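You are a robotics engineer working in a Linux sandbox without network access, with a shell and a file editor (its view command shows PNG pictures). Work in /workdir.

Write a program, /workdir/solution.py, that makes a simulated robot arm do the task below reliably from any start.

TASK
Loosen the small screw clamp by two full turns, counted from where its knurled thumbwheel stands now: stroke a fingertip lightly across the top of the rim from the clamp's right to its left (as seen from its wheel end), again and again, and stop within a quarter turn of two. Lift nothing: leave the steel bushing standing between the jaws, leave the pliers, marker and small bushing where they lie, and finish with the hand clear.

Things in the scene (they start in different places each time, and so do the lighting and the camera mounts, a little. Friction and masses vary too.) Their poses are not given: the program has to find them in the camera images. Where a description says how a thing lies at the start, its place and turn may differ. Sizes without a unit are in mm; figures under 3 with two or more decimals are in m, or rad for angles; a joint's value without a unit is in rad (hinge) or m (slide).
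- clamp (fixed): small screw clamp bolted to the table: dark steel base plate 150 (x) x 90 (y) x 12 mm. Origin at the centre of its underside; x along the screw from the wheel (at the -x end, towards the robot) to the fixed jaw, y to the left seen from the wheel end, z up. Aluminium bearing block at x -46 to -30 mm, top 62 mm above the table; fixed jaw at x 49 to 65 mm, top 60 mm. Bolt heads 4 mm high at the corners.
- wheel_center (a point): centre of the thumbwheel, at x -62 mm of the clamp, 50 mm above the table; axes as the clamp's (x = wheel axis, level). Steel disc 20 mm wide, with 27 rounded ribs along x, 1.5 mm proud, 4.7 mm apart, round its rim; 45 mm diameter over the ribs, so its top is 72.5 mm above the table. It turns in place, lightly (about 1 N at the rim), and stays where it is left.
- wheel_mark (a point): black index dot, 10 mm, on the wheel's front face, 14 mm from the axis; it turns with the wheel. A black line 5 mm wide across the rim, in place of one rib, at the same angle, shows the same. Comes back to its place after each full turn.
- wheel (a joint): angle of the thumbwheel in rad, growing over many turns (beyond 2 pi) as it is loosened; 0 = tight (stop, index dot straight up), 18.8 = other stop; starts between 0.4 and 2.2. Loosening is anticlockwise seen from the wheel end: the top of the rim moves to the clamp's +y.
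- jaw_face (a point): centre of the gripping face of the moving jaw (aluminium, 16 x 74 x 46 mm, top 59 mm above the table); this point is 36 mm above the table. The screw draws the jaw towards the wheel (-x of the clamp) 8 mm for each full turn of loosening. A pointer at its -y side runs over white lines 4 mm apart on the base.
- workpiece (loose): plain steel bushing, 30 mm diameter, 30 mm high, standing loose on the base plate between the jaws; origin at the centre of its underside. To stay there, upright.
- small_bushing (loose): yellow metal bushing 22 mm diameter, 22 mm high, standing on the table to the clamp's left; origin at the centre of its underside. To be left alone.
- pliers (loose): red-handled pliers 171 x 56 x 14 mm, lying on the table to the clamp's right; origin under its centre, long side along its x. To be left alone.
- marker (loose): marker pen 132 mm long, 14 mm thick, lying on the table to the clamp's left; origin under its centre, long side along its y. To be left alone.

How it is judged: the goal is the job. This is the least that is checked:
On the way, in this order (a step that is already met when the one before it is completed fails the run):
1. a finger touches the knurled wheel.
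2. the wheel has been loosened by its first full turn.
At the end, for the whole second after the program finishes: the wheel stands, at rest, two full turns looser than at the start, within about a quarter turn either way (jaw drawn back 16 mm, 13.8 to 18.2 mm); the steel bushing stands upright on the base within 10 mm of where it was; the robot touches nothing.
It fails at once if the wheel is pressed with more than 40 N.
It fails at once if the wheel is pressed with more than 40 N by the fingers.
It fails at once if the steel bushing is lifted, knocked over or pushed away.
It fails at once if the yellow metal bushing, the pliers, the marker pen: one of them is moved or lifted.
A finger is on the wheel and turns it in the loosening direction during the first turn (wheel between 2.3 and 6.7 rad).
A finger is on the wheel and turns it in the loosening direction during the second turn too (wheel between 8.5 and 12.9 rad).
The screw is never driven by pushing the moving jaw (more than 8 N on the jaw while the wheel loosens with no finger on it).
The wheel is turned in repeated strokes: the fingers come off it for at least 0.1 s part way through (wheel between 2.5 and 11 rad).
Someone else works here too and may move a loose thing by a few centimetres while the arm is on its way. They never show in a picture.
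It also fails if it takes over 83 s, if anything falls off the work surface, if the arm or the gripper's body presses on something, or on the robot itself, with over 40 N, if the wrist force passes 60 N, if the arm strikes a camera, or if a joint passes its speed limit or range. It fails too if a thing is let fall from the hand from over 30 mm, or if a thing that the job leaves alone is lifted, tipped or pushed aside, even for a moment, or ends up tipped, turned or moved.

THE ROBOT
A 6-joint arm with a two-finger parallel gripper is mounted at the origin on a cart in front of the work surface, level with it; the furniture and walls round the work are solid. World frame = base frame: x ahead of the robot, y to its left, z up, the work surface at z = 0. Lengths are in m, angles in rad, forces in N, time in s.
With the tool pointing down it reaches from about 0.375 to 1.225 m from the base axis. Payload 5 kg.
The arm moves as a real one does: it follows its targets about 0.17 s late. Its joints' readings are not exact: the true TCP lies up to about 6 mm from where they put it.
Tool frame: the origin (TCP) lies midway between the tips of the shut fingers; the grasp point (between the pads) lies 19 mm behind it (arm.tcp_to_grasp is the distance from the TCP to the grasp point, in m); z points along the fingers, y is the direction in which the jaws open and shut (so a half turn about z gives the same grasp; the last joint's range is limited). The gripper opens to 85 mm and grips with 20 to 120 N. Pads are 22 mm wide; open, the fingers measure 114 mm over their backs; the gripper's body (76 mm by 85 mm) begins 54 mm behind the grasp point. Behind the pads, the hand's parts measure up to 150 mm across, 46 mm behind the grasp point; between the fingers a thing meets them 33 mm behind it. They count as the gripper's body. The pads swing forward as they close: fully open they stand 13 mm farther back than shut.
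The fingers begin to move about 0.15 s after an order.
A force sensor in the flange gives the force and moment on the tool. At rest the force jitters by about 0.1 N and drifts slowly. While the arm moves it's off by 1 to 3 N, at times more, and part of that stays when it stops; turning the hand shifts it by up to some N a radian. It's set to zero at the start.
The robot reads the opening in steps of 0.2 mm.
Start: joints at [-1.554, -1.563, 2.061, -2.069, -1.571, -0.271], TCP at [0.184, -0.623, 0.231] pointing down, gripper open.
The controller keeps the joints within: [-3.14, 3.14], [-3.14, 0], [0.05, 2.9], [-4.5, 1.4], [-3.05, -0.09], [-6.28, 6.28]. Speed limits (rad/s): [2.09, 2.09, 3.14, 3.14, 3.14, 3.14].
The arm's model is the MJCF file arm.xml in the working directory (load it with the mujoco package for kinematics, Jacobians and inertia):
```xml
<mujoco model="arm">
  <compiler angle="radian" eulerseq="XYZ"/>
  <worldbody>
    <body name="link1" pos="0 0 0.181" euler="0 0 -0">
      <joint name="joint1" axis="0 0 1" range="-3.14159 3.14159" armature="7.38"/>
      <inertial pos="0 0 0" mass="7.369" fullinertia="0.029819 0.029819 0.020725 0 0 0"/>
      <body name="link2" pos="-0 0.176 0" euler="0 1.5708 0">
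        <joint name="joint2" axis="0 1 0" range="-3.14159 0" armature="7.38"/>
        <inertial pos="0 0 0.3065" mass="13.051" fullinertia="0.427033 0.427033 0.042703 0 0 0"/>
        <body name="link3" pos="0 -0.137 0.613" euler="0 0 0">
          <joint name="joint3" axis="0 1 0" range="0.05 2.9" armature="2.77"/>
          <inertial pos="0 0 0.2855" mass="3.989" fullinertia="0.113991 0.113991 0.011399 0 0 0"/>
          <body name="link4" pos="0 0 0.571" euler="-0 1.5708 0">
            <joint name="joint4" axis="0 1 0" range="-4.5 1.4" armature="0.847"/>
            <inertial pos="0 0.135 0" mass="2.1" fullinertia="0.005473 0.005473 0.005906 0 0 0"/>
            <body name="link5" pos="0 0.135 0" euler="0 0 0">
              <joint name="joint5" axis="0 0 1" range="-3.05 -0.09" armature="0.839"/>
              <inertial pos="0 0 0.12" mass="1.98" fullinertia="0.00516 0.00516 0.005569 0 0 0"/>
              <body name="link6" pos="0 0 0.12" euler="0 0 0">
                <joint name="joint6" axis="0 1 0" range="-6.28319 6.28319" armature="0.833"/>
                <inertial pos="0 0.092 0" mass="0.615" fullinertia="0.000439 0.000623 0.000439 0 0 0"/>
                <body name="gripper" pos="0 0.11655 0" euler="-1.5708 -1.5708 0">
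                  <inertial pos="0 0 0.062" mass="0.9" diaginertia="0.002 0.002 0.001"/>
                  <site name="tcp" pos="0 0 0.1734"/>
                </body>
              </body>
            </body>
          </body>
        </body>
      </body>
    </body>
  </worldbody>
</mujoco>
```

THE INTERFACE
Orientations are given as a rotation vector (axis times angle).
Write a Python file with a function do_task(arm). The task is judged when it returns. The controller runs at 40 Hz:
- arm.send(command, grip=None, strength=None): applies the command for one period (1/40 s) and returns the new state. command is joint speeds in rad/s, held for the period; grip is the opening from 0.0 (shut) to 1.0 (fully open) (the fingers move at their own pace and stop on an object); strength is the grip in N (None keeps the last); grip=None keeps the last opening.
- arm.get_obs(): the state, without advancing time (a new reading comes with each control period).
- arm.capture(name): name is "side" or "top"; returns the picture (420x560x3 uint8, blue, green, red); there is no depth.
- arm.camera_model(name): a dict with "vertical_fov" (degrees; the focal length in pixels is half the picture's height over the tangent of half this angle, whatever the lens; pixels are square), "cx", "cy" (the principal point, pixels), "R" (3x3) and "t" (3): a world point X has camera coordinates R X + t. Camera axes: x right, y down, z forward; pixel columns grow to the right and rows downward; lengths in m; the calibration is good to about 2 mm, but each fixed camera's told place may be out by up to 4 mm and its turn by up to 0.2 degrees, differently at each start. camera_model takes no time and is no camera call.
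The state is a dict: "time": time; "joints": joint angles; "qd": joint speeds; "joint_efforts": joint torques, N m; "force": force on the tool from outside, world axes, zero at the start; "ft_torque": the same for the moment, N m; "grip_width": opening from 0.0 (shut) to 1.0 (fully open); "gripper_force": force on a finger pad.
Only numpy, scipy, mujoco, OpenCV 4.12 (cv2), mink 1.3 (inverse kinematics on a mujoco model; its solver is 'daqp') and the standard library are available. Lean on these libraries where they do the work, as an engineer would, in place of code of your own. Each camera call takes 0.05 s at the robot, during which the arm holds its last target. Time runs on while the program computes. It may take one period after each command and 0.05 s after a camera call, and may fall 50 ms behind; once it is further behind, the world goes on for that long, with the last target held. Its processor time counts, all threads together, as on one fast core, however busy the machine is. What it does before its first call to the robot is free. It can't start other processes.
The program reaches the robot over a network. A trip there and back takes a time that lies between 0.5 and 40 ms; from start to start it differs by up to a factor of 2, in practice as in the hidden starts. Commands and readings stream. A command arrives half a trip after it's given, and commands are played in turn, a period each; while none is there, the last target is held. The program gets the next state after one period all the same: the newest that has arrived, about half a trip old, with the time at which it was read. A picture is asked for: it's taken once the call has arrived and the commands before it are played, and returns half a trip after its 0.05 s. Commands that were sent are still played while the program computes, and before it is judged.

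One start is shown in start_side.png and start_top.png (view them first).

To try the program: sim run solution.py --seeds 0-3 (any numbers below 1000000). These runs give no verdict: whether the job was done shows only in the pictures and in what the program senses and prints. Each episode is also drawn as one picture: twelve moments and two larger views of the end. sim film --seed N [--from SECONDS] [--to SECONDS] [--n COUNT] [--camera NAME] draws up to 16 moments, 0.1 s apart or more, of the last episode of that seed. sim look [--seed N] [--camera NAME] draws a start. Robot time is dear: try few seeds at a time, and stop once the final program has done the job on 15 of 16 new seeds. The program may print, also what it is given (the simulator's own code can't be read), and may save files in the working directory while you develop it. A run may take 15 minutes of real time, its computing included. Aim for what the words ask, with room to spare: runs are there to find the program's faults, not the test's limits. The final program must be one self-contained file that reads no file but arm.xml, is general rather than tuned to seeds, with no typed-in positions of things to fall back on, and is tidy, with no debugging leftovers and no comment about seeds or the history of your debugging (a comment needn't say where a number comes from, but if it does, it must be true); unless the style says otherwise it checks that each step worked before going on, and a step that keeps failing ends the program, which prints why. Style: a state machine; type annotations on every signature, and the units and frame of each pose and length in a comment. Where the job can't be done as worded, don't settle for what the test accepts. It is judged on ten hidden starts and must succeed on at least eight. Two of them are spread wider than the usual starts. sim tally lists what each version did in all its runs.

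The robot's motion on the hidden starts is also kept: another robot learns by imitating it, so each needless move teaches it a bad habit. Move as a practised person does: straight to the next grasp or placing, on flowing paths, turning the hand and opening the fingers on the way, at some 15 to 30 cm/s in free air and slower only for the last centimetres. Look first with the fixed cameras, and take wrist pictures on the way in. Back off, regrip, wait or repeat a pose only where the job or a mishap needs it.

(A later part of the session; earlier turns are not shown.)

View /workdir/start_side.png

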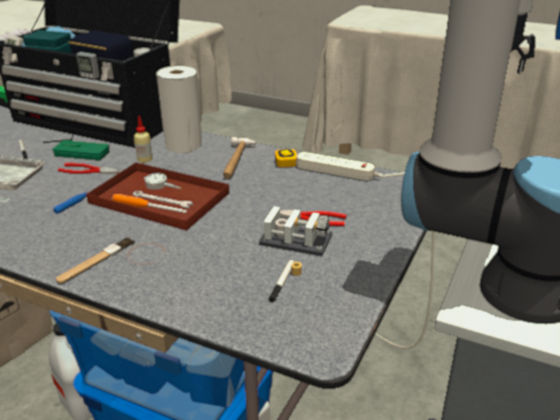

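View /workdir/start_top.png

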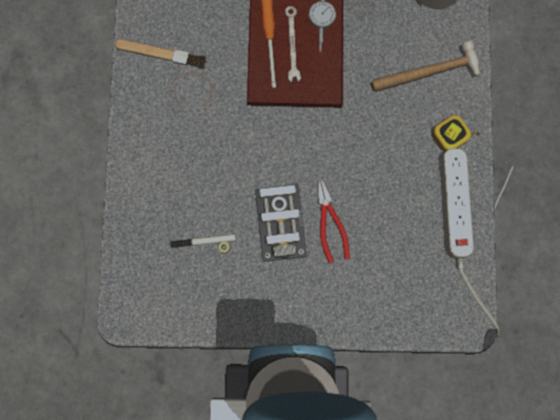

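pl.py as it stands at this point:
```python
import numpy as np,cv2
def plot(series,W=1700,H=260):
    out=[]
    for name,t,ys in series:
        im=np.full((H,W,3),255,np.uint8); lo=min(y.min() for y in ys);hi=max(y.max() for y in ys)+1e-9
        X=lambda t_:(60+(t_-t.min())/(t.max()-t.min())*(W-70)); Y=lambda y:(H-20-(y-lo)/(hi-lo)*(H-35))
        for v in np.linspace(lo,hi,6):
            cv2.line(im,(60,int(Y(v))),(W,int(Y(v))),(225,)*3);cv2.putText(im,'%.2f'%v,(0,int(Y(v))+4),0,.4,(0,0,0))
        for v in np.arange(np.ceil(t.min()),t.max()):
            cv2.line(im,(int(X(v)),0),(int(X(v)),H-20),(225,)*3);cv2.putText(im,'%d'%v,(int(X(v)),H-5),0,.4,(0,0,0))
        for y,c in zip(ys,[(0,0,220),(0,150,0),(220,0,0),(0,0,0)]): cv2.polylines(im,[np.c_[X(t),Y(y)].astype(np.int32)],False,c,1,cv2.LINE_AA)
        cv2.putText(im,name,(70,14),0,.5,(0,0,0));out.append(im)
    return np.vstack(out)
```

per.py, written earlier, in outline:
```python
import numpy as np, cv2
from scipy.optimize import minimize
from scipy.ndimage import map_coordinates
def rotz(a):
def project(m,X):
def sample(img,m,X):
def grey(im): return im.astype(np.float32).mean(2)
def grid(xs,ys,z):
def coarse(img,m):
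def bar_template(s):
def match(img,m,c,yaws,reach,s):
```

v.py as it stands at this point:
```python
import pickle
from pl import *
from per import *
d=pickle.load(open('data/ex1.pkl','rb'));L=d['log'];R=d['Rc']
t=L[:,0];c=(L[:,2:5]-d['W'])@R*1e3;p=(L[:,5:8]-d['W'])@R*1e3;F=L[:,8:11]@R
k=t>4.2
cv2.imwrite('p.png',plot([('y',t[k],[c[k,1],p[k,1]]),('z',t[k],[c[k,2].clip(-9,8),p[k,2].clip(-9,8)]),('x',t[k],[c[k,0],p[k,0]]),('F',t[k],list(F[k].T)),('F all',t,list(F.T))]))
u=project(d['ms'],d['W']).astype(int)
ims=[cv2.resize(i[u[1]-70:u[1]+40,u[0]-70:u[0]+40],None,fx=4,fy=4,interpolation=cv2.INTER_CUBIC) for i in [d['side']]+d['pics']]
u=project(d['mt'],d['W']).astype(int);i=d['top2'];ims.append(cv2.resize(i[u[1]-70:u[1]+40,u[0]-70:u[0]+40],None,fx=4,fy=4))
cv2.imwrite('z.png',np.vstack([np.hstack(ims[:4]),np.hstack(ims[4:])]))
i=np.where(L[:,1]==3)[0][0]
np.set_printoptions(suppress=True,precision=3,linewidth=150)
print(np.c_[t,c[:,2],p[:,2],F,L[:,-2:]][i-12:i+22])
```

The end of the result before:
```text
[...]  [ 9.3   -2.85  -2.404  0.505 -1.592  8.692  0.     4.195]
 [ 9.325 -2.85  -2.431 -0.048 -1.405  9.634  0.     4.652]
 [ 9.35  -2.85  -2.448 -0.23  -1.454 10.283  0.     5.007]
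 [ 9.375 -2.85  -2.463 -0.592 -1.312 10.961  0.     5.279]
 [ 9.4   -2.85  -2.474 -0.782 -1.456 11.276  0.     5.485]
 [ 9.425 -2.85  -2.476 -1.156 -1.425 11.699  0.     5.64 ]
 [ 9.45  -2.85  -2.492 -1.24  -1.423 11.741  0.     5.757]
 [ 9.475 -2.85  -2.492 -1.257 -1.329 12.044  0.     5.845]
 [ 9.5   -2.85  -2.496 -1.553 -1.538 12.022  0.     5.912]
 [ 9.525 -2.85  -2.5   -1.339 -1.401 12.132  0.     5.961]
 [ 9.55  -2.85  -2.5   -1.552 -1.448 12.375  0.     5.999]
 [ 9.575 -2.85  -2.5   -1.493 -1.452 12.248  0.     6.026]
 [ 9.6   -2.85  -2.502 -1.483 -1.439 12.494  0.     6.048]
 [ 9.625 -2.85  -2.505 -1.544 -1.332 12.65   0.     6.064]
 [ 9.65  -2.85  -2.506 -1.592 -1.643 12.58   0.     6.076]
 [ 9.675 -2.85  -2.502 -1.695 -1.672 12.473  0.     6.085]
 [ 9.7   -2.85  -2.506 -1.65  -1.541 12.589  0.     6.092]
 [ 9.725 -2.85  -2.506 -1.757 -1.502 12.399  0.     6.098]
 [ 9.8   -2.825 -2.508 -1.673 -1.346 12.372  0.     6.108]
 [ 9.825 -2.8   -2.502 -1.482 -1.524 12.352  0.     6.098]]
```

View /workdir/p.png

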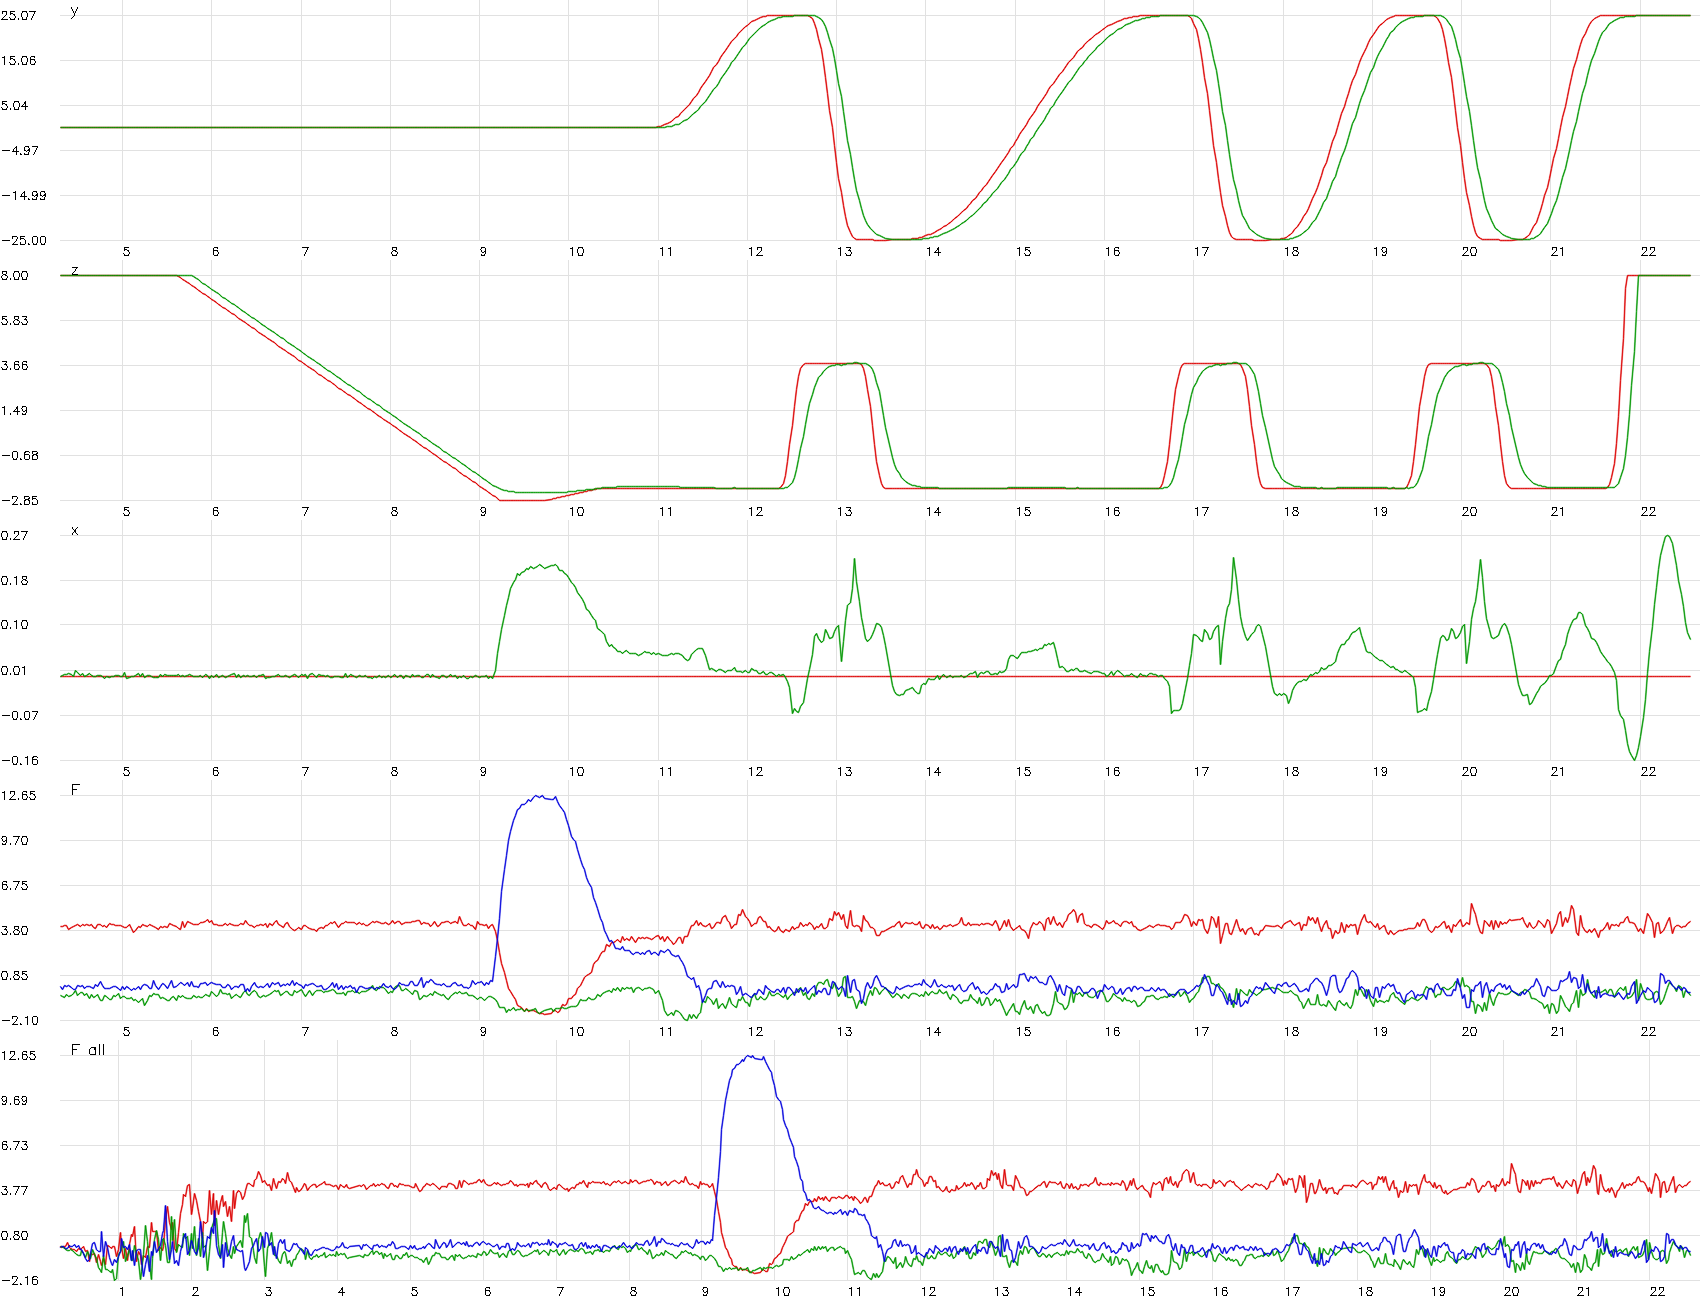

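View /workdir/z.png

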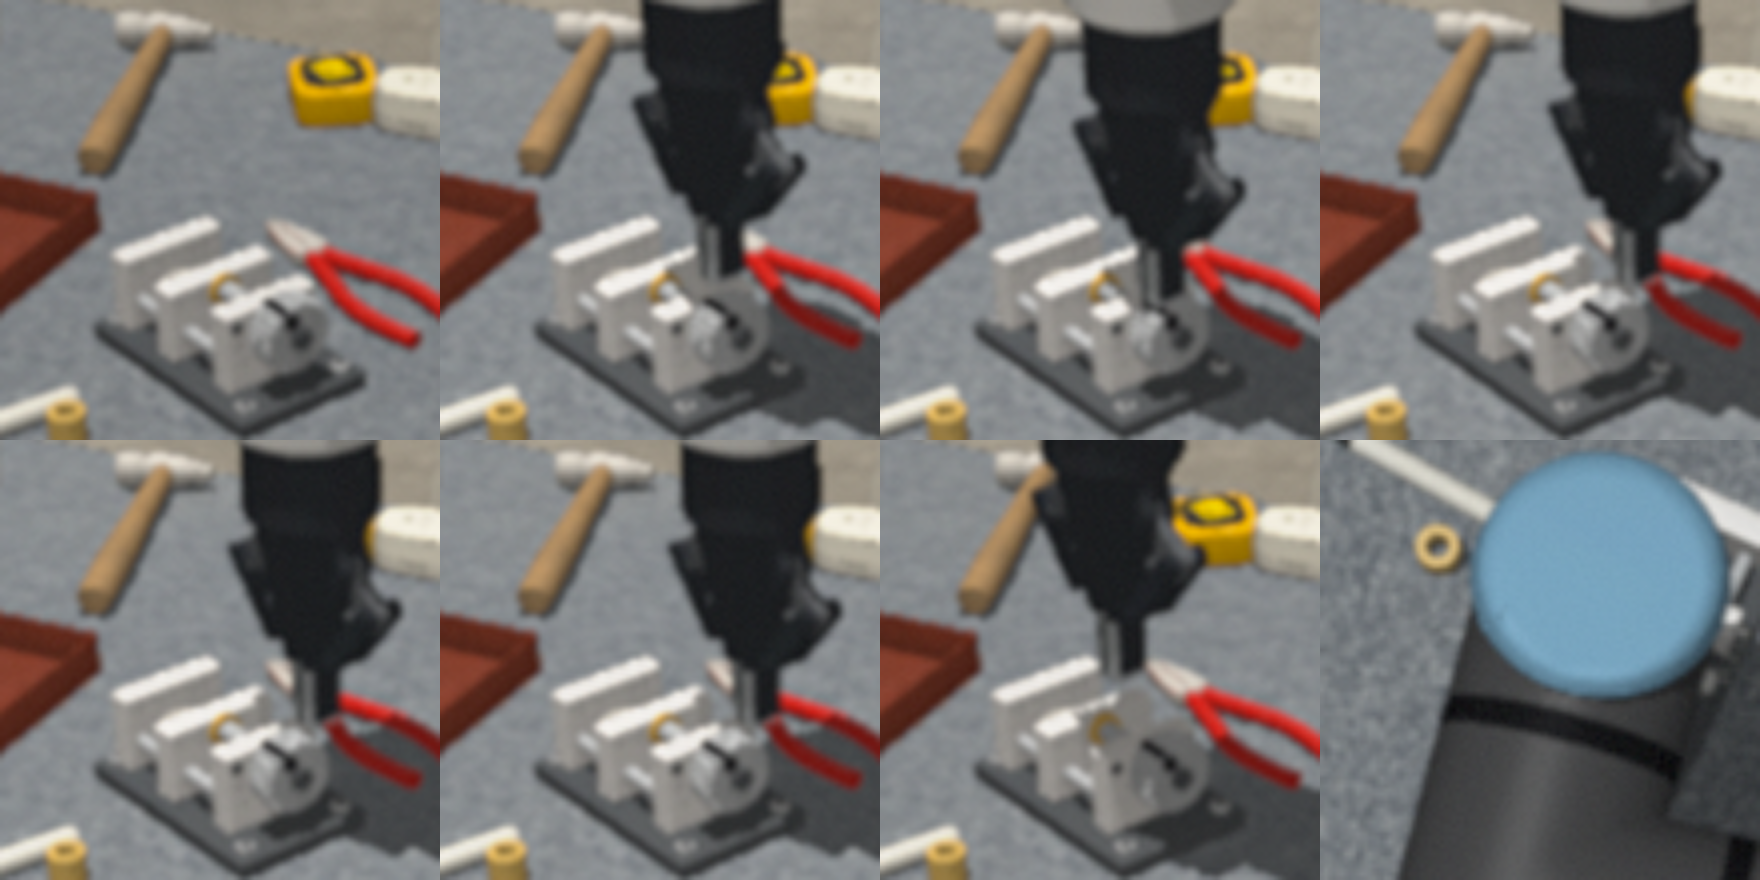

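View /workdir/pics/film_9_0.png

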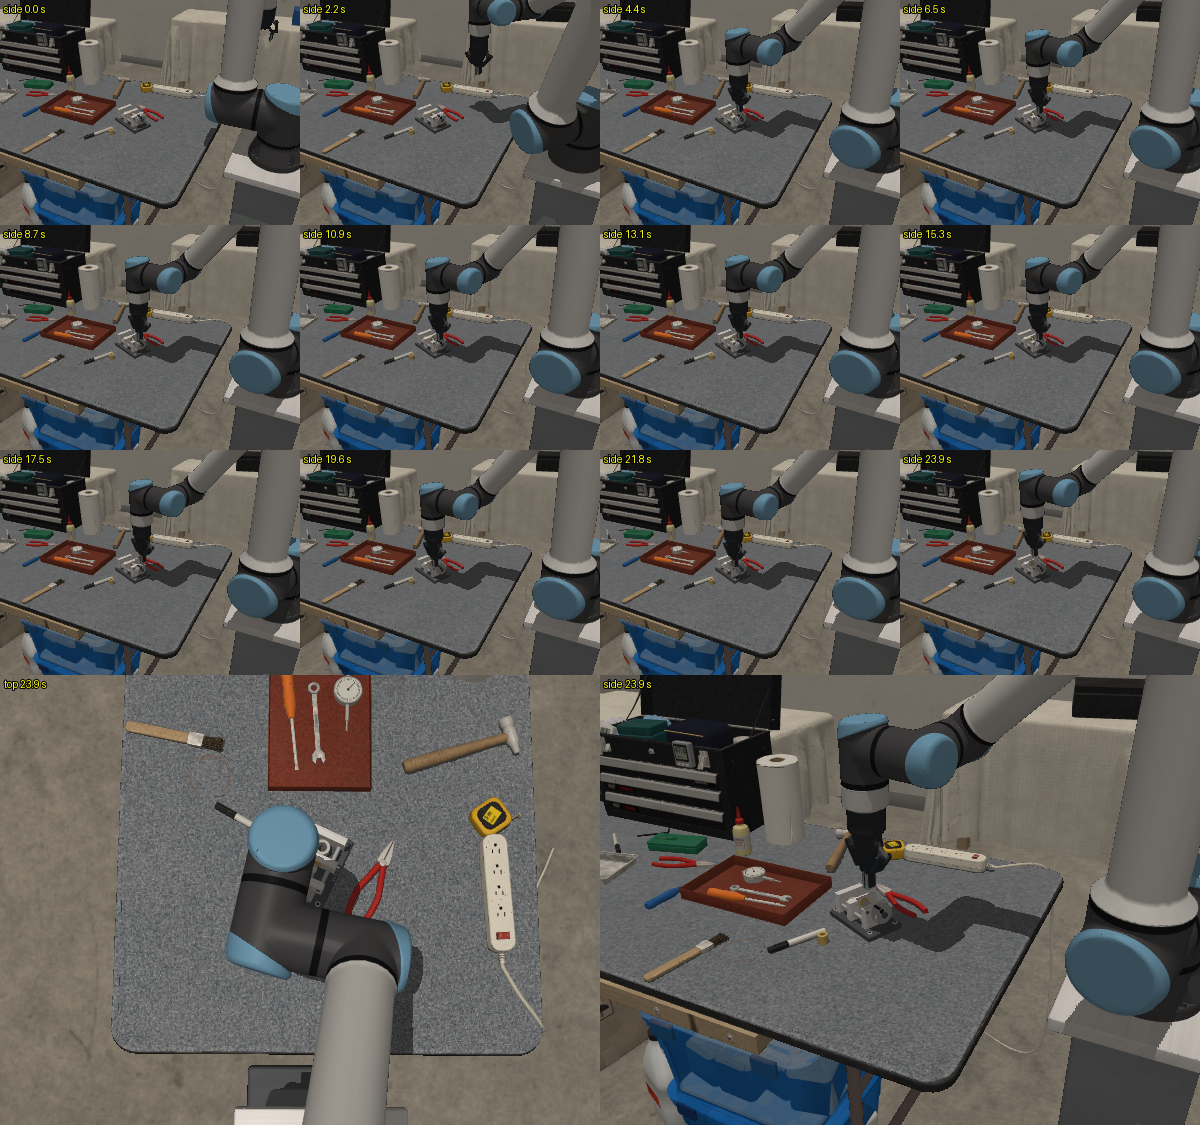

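```bash
cd /workdir; cat per.py mot.py > ex2.py; cat >> ex2.py <<'E'
import pickle
model=mujoco.MjModel.from_xml_path('arm.xml')
def do_task(arm):
    ms=arm.camera_model('side');mt=arm.camera_model('top')
    top=arm.capture('top');side=arm.capture('side')
    a,b,c=locate(grey(top),grey(side),mt,ms)
    Rc=rotz(a[2]); W=c+Rc@[-.062,0,.0725]
    m=M(arm,model); R0=m.R; p0=m.p
    cands=[np.column_stack([s*Rc[:,1],s*Rc[:,0],[0,0,-1]]) for s in(1,-1)]
    rv=min((Rot.from_matrix(R@R0.T).as_rotvec() for R in cands),key=np.linalg.norm)
    p3=W+[0,0,.009];p2=W+[0,0,.15];p1=p0+(p2-p0)*.4
    pics=[];N=160
    for i in range(1,N+1):
        u=mj(i/N); m.step((1-u)**3*p0+3*u*(1-u)**2*p1+3*u*u*(1-u)*p2+u**3*p3,Rot.from_rotvec(rv*min(1,u*1.1)).as_matrix()@R0,grip=0.)
    m.tag=2
    for i in range(400):
        f0=np.median([l[10] for l in m.log[-12:]])
        m.step(m.p-[0,0,.006*DT])
        f=m.o['force'][2]-f0
        if f>2: break
    z=m.tcp()[2]+f/37e3-7/17e3
    m.tag=3
    for i in range(4): m.step(np.r_[m.p[:2],z])
    ey=Rc[:,1];yc=0;y=0;tot=0;trav=[]
    P=lambda y,z:np.r_[(W+y*ey)[:2],z]
    for k in range(13):
        m.tag=4;n=36 if k else 24;y1=yc+.021;i0=len(m.log)
        for i in range(1,n+1): m.step(P(y+(y1-y)*(1-np.cos(np.pi*i/n))/2,z))
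        m.tag=5;n=24;y=yc-.021;z0=z
        for i in range(1,n+1):
            if i==7:
                L=np.array(m.log[i0:]);Y=(L[:,5:8]-W)@ey;F=L[:,10]-f0;on=F>2.5
                if on.sum()>2:
                    s=np.diff(Y)[on[1:]].sum();fm=np.median(F[on]);tot+=s/.0225;trav.append(s)
                    print(k,'on %.1f off %.1f trav %.1f F %.1f max %.1f tot %.2f'%(Y[on].min()*1e3,Y[on].max()*1e3,s*1e3,fm,F.max(),tot))
                    yc=(Y[on].min()+Y[on].max())/2 if k else Y[on].max()-.013
                    z+=.6*(fm-7)/17e3
                else: z-=.0003;trav.append(0)
                y_=yc-.021
            u=i/n;yy=y if i<7 else y+(y_-y)*(i-6)/(n-6)
            m.step(P(y1+(yy-y1)*(1-np.cos(np.pi*u))/2,z+.007*np.sin(np.pi*u)**1.5))
        y=y_;f0=np.median([l[10] for l in m.log[-14:]])
        pics.append(arm.capture('side'))
        if tot>12.2: break
    m.tag=10;q=m.p.copy()
    for i in range(1,41): m.step(q+mj(i/40)*(np.array([0,0,.1])-.03*Rc[:,0]-.04*ey))
    pics.append(arm.capture('side'))
    pickle.dump(dict(log=np.array(m.log),pics=pics,trav=trav,top=top,side=side,ms=ms,mt=mt,a=a,b=b,W=W,Rc=Rc),open('data/e2_%d.pkl'%round(W[0]*1e3),'wb'))
    print(W)
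E
sim run ex2.py --seeds 0-2; sim run ex2.py --seeds 5
```

```text
seed 0: ran (28.55 s, 0.07 s of it while the program computed)
  peaks (forces smoothed over 0.04 s; joint_speed as a share of its limit): {'wrist_N': 14.05, 'joint_speed': 0.44}
  printed:
    0 on 0.0 off 2.9 trav 2.8 F 8.0 max 9.4 tot 0.13
    1 on -12.5 off 3.3 trav 17.5 F 4.8 max 7.5 tot 0.90
    2 on -13.5 off 3.1 trav 18.1 F 6.6 max 9.3 tot 1.71
    3 on -12.6 off 2.5 trav 16.6 F 6.6 max 9.0 tot 2.45
    4 on -12.4 off 2.7 trav 16.6 F 7.0 max 10.3 tot 3.18
    5 on -12.2 off 2.8 trav 16.6 F 7.0 max 9.9 tot 3.92
    6 on -12.1 off 3.0 trav 16.6 F 7.0 max 9.2 tot 4.66
    8 on -17.7 off 4.8 trav 23.6 F 10.9 max 14.0 tot 5.71
    9 on -16.8 off 4.3 trav 22.5 F 8.4 max 11.6 tot 6.71
    10 on -13.6 off 3.0 trav 18.2 F 8.4 max 12.1 tot 7.52
    11 on -12.7 off 4.0 trav 18.2 F 7.9 max 10.3 tot 8.33
    12 on -13.3 off 3.4 trav 18.1 F 7.2 max 9.8 tot 9.13
    [0.54352927 0.03970961 0.0725    ]
seed 1: ran (28.52 s, 0.08 s of it while the program computed)
  peaks (forces smoothed over 0.04 s; joint_speed as a share of its limit): {'wrist_N': 10.37, 'joint_speed': 0.45}
  printed:
    0 on -0.2 off 3.4 trav 3.6 F 5.9 max 7.6 tot 0.16
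    1 on -13.7 off 0.9 trav 16.2 F 4.2 max 5.8 tot 0.88
    2 on -15.4 off 1.0 trav 17.8 F 6.8 max 8.2 tot 1.67
    3 on -14.6 off 1.8 trav 17.8 F 6.7 max 8.8 tot 2.46
    4 on -15.3 off 1.0 trav 17.8 F 6.8 max 9.1 tot 3.25
    5 on -14.6 off -4.7 trav 11.3 F 8.2 max 9.0 tot 3.75
    7 on -18.6 off 3.4 trav 23.4 F 8.7 max 10.5 tot 4.80
    8 on -18.1 off 2.7 trav 22.2 F 7.7 max 9.6 tot 5.78
    9 on -18.2 off 2.7 trav 22.1 F 8.5 max 10.5 tot 6.76
    10 on -18.2 off 2.6 trav 22.1 F 8.1 max 10.0 tot 7.75
    11 on -15.2 off 1.1 trav 17.8 F 7.4 max 9.2 tot 8.54
    12 on -17.6 off -1.3 trav 17.6 F 8.1 max 9.5 tot 9.32
    [0.50123675 0.04544889 0.0725    ]
seed 2: ran (28.59 s, 0.08 s of it while the program computed)
  peaks (forces smoothed over 0.04 s; joint_speed as a share of its limit): {'wrist_N': 13.42, 'joint_speed': 0.39}
  printed:
    0 on 0.0 off 1.0 trav 1.0 F 7.9 max 9.4 tot 0.05
    1 on -16.0 off 0.1 trav 17.8 F 7.1 max 9.7 tot 0.84
    2 on -15.3 off -0.3 trav 16.5 F 7.0 max 10.3 tot 1.57
    3 on -16.7 off -0.2 trav 18.0 F 7.7 max 10.5 tot 2.37
    4 on -15.8 off 0.7 trav 18.1 F 7.3 max 10.3 tot 3.17
    5 on -16.4 off 0.1 trav 18.0 F 6.9 max 9.2 tot 3.98
    6 on -15.5 off -5.4 trav 11.6 F 7.5 max 10.1 tot 4.49
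    8 on -19.4 off 1.6 trav 22.5 F 9.9 max 12.7 tot 5.49
    9 on -19.3 off 1.8 trav 22.5 F 8.7 max 11.3 tot 6.49
    10 on -19.2 off 3.3 trav 23.9 F 8.0 max 12.0 tot 7.55
    11 on -16.9 off 1.2 trav 19.6 F 8.7 max 11.6 tot 8.42
    12 on -15.2 off -0.2 trav 16.5 F 7.0 max 9.8 tot 9.15
    [ 0.53828937 -0.02798723  0.0725    ]
seed 0 drawn, picture: /workdir/pics/film_12_0.png
seed 1 drawn, picture: /workdir/pics/film_12_1.png
seed 2 drawn, picture: /workdir/pics/film_12_2.png
3 run
seed 5: ran (28.57 s, 0.07 s of it while the program computed)
  peaks (forces smoothed over 0.04 s; joint_speed as a share of its limit): {'wrist_N': 14.82, 'joint_speed': 0.49}
  printed:
    0 on 0.0 off 6.7 trav 6.7 F 7.9 max 10.1 tot 0.30
    1 on -10.4 off 4.4 trav 16.4 F 6.2 max 8.3 tot 1.03
    2 on -12.0 off 4.6 trav 18.0 F 7.2 max 9.4 tot 1.83
    3 on -11.0 off 4.0 trav 16.6 F 6.0 max 8.6 tot 2.56
    4 on -10.9 off 4.2 trav 16.6 F 7.0 max 10.0 tot 3.30
    5 on -10.7 off 4.3 trav 16.6 F 7.2 max 9.6 tot 4.04
    7 on -16.3 off 6.0 trav 23.6 F 11.5 max 15.0 tot 5.08
    8 on -15.5 off 5.5 trav 22.5 F 8.5 max 10.5 tot 6.08
    9 on -12.3 off 4.2 trav 18.1 F 8.7 max 12.1 tot 6.89
    10 on -11.4 off 3.6 trav 16.5 F 7.1 max 9.3 tot 7.62
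    11 on -11.3 off 3.8 trav 16.6 F 6.9 max 9.5 tot 8.36
    12 on -11.1 off 5.5 trav 18.1 F 8.0 max 10.6 tot 9.16
    [0.51941799 0.08912085 0.0725    ]
seed 5 drawn, picture: /workdir/pics/film_13_5.png
1 run
```

```bash
cd /workdir; ls data; cat > v.py <<'E'
import pickle,glob
from pl import *
from per import *
d=pickle.load(open('data/e2_544.pkl','rb'));L=d['log'];R=d['Rc']
t=L[:,0];c=(L[:,2:5]-d['W'])@R*1e3;p=(L[:,5:8]-d['W'])@R*1e3;F=L[:,8:11]@R
k=(t>4.2)&(t<8)
S=[('z',t[k],[c[k,2].clip(-9,8),p[k,2].clip(-9,8)]),('F',t[k],list(F[k].T)+[L[k,-1]])]
k=(t>13)&(t<20)
cv2.imwrite('p.png',plot(S+[('y',t[k],[c[k,1],p[k,1]]),('z',t[k],[c[k,2].clip(-9,-1),p[k,2].clip(-9,-1)]),('F',t[k],list(F[k].T)+[L[k,-1]])]))
rows=[]
for f in sorted(glob.glob('data/e2*')):
    d=pickle.load(open(f,'rb'))
    u=project(d['ms'],d['b'][1]+[0,0,.04]).astype(int)
    ims=[cv2.resize(i[u[1]-30:u[1]+30,u[0]-36:u[0]+44],None,fx=3,fy=3,interpolation=cv2.INTER_CUBIC) for i in [d['side']]+d['pics']]
    ims.append(ims[0]*0)
    rows+=[np.hstack(ims[:8]),np.hstack(ims[8:])]
cv2.imwrite('z.png',np.vstack(rows))
E
python v.py
```

View /workdir/p.png

View /workdir/z.png

```text
e2_501.pkl
e2_519.pkl
e2_538.pkl
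e2_544.pkl
ex1.pkl
g1799223632826_907.pkl
g1799223632906_910.pkl
g1799223632995_912.pkl
g1799223633079_908.pkl
g1799223640561_947.pkl
g1799223640666_944.pkl
g1799223640690_950.pkl
g1799223641108_953.pkl
```

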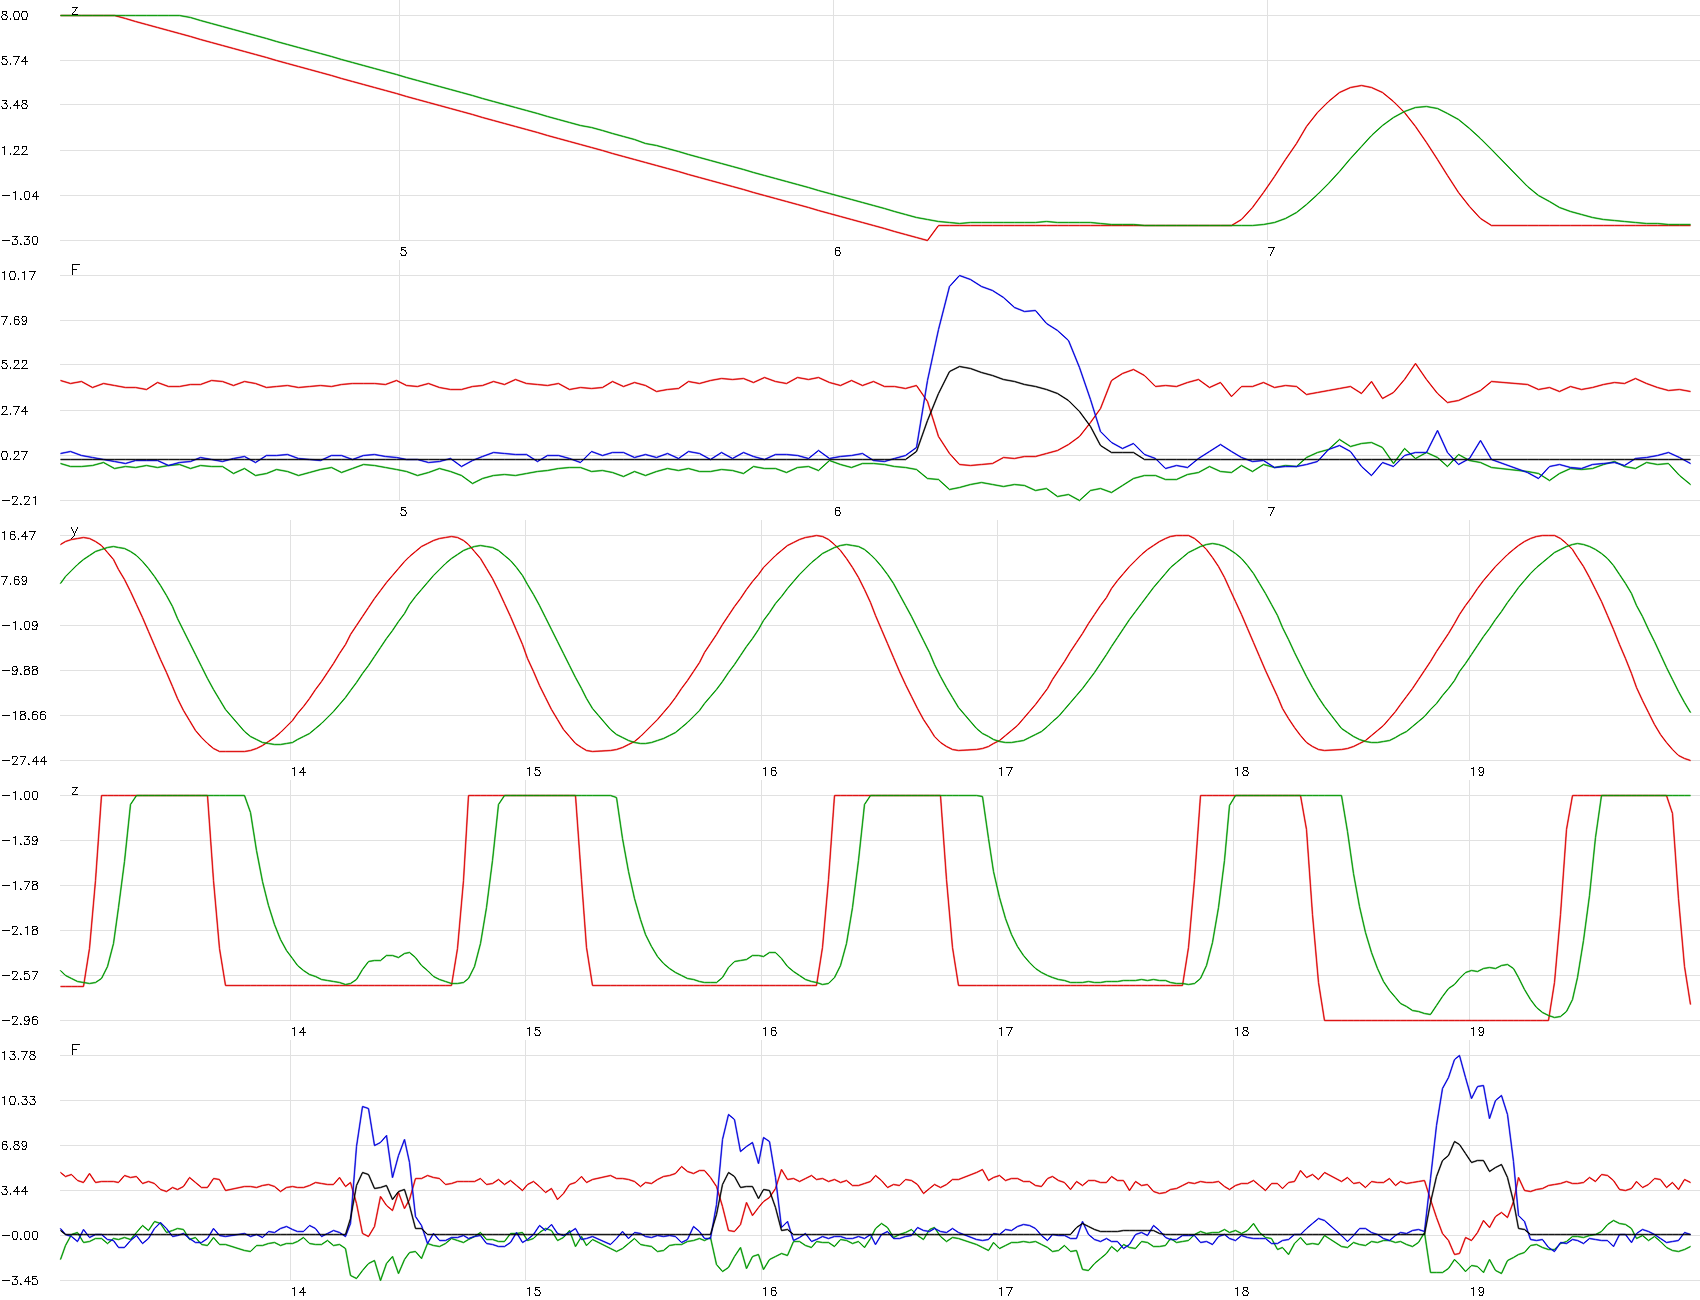

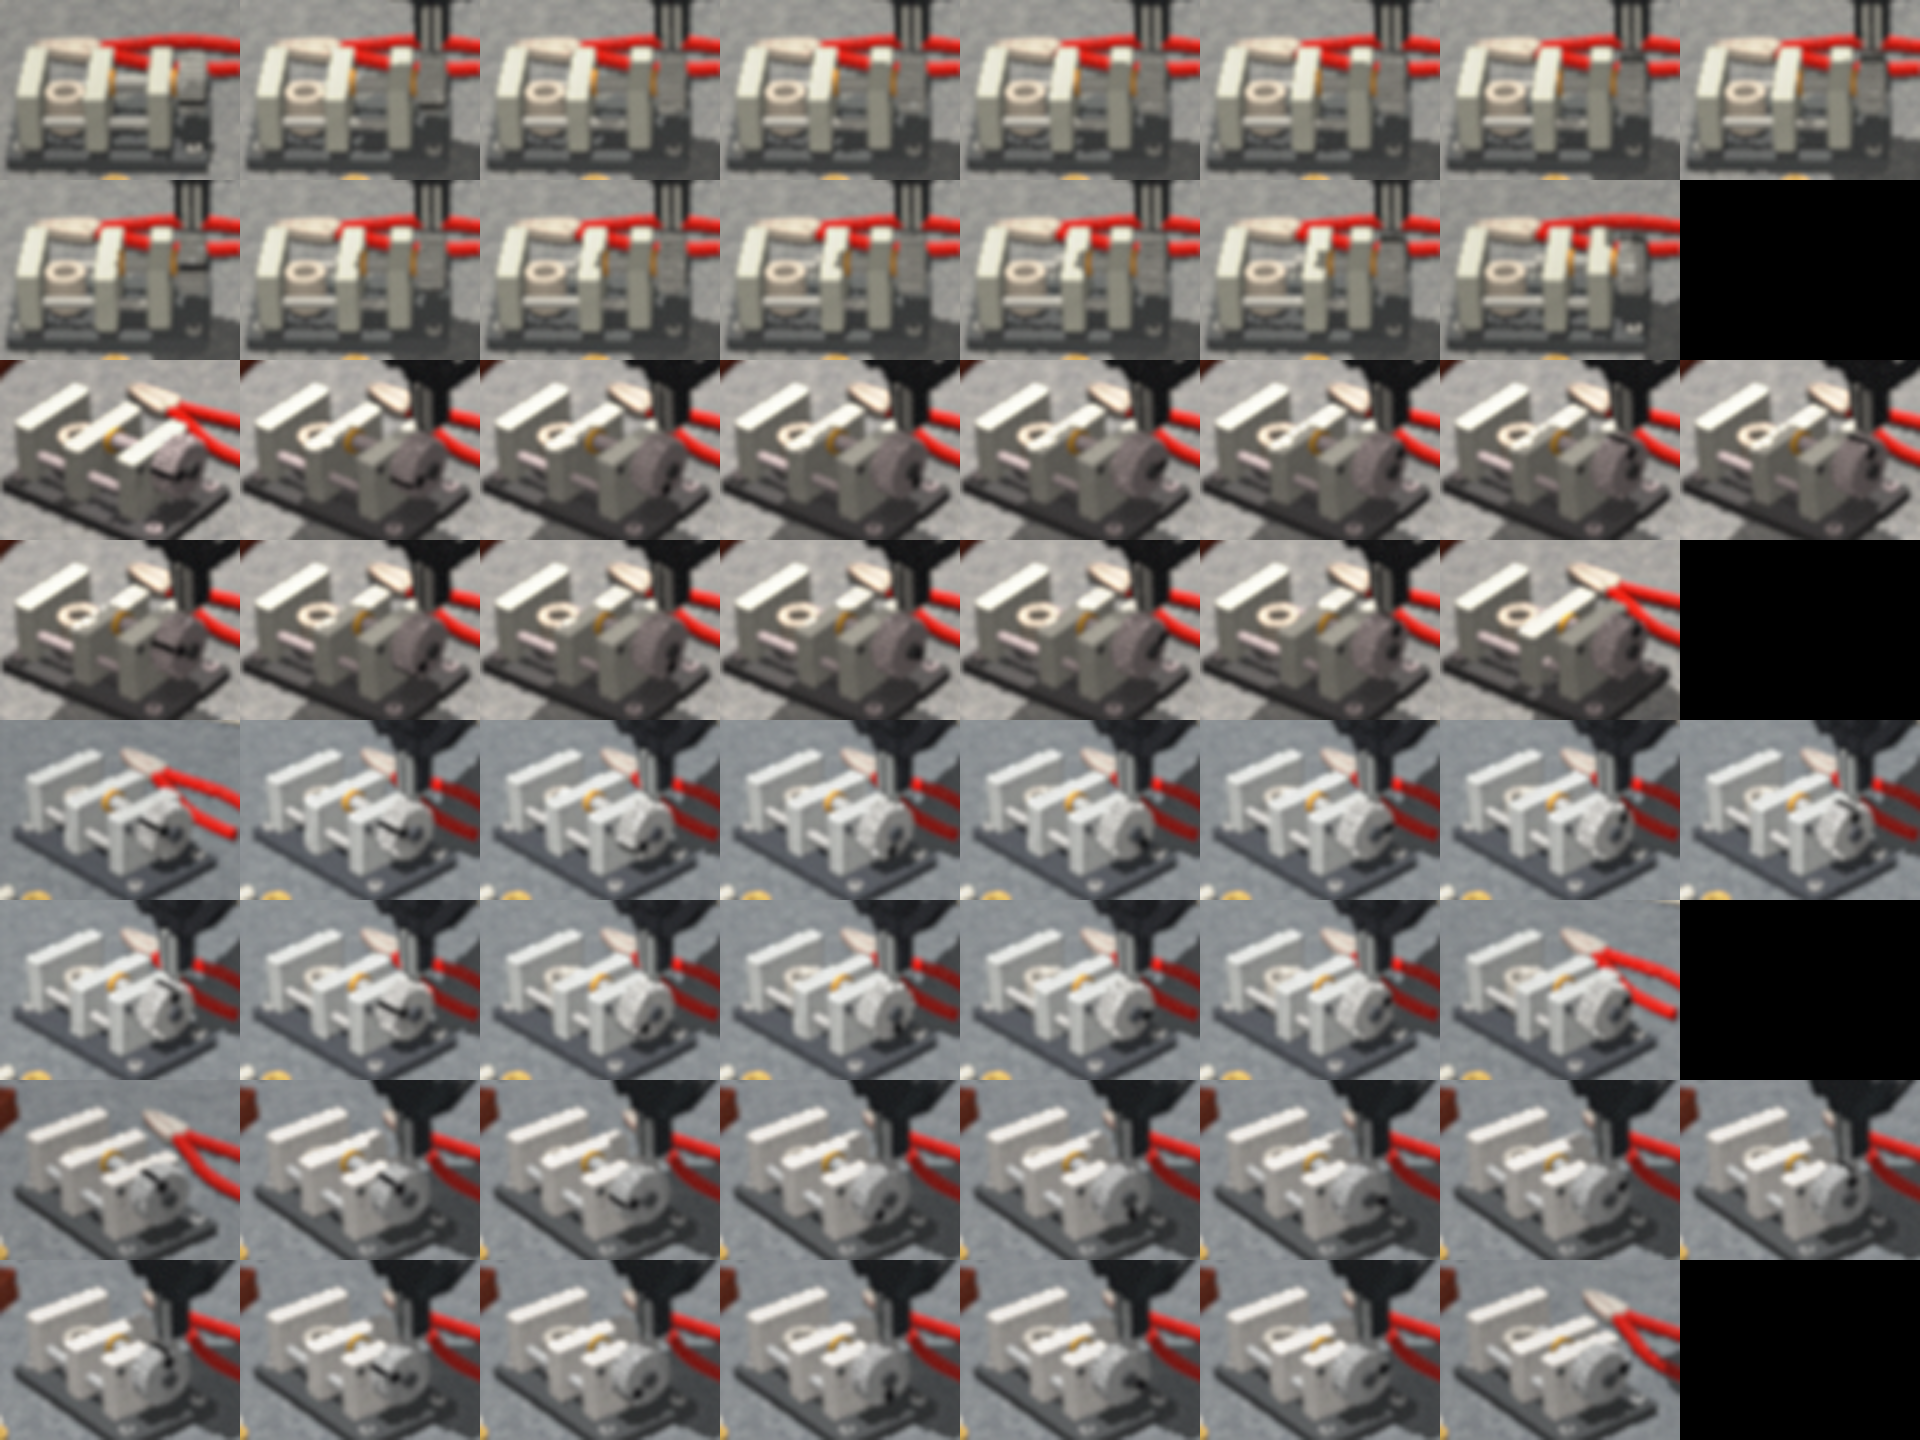

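```bash
cd /workdir; cat > v.py <<'E'
import pickle,glob
from per import *
np.set_printoptions(suppress=True,precision=2,linewidth=200)
rows=[]
ph=np.radians(np.arange(-40,160,1.));xs=np.linspace(-.075,-.049,27)
P,X=np.meshgrid(ph,xs,indexing='ij');G=np.stack([X,.0215*np.sin(P),.05+.0215*np.cos(P)],-1)
for f in sorted(glob.glob('data/e2*')):
    d=pickle.load(open(f,'rb'));R=d['Rc'];o=d['b'][1];m=d['ms']
    cam=(-m['R'].T@m['t']-o)@R-[-.062,0,.05];print(cam/np.linalg.norm(cam),np.degrees(np.arctan2(cam[1],cam[2])))
    ims=[np.pad(sample(i,m,G@R.T+o),((0,3),(0,2),(0,0)),constant_values=255) for i in [d['side']]+d['pics']]
    J=grid(np.arange(.075,-.055,-.001),np.arange(.042,-.042,-.003),.059)
    ims2=[np.pad(sample(i,m,J@R.T+o),((0,3),(0,1),(0,0)),constant_values=255)[:,:29] for i in [d['side']]+d['pics']]
    rows.append(np.vstack([np.hstack(ims),np.hstack(ims2)]))
cv2.imwrite('z.png',cv2.resize(np.vstack([np.hstack(rows[:2]),np.hstack(rows[2:])]),None,fx=2.2,fy=2.2))
E
python v.py
```

View /workdir/z.png

```text
[-0.04  0.85  0.53] 57.91877922093908
[-0.53  0.65  0.54] 50.427536931097535
[-0.63  0.59  0.51] 49.06497460689319
[-0.69  0.51  0.52] 44.692813240397506
```

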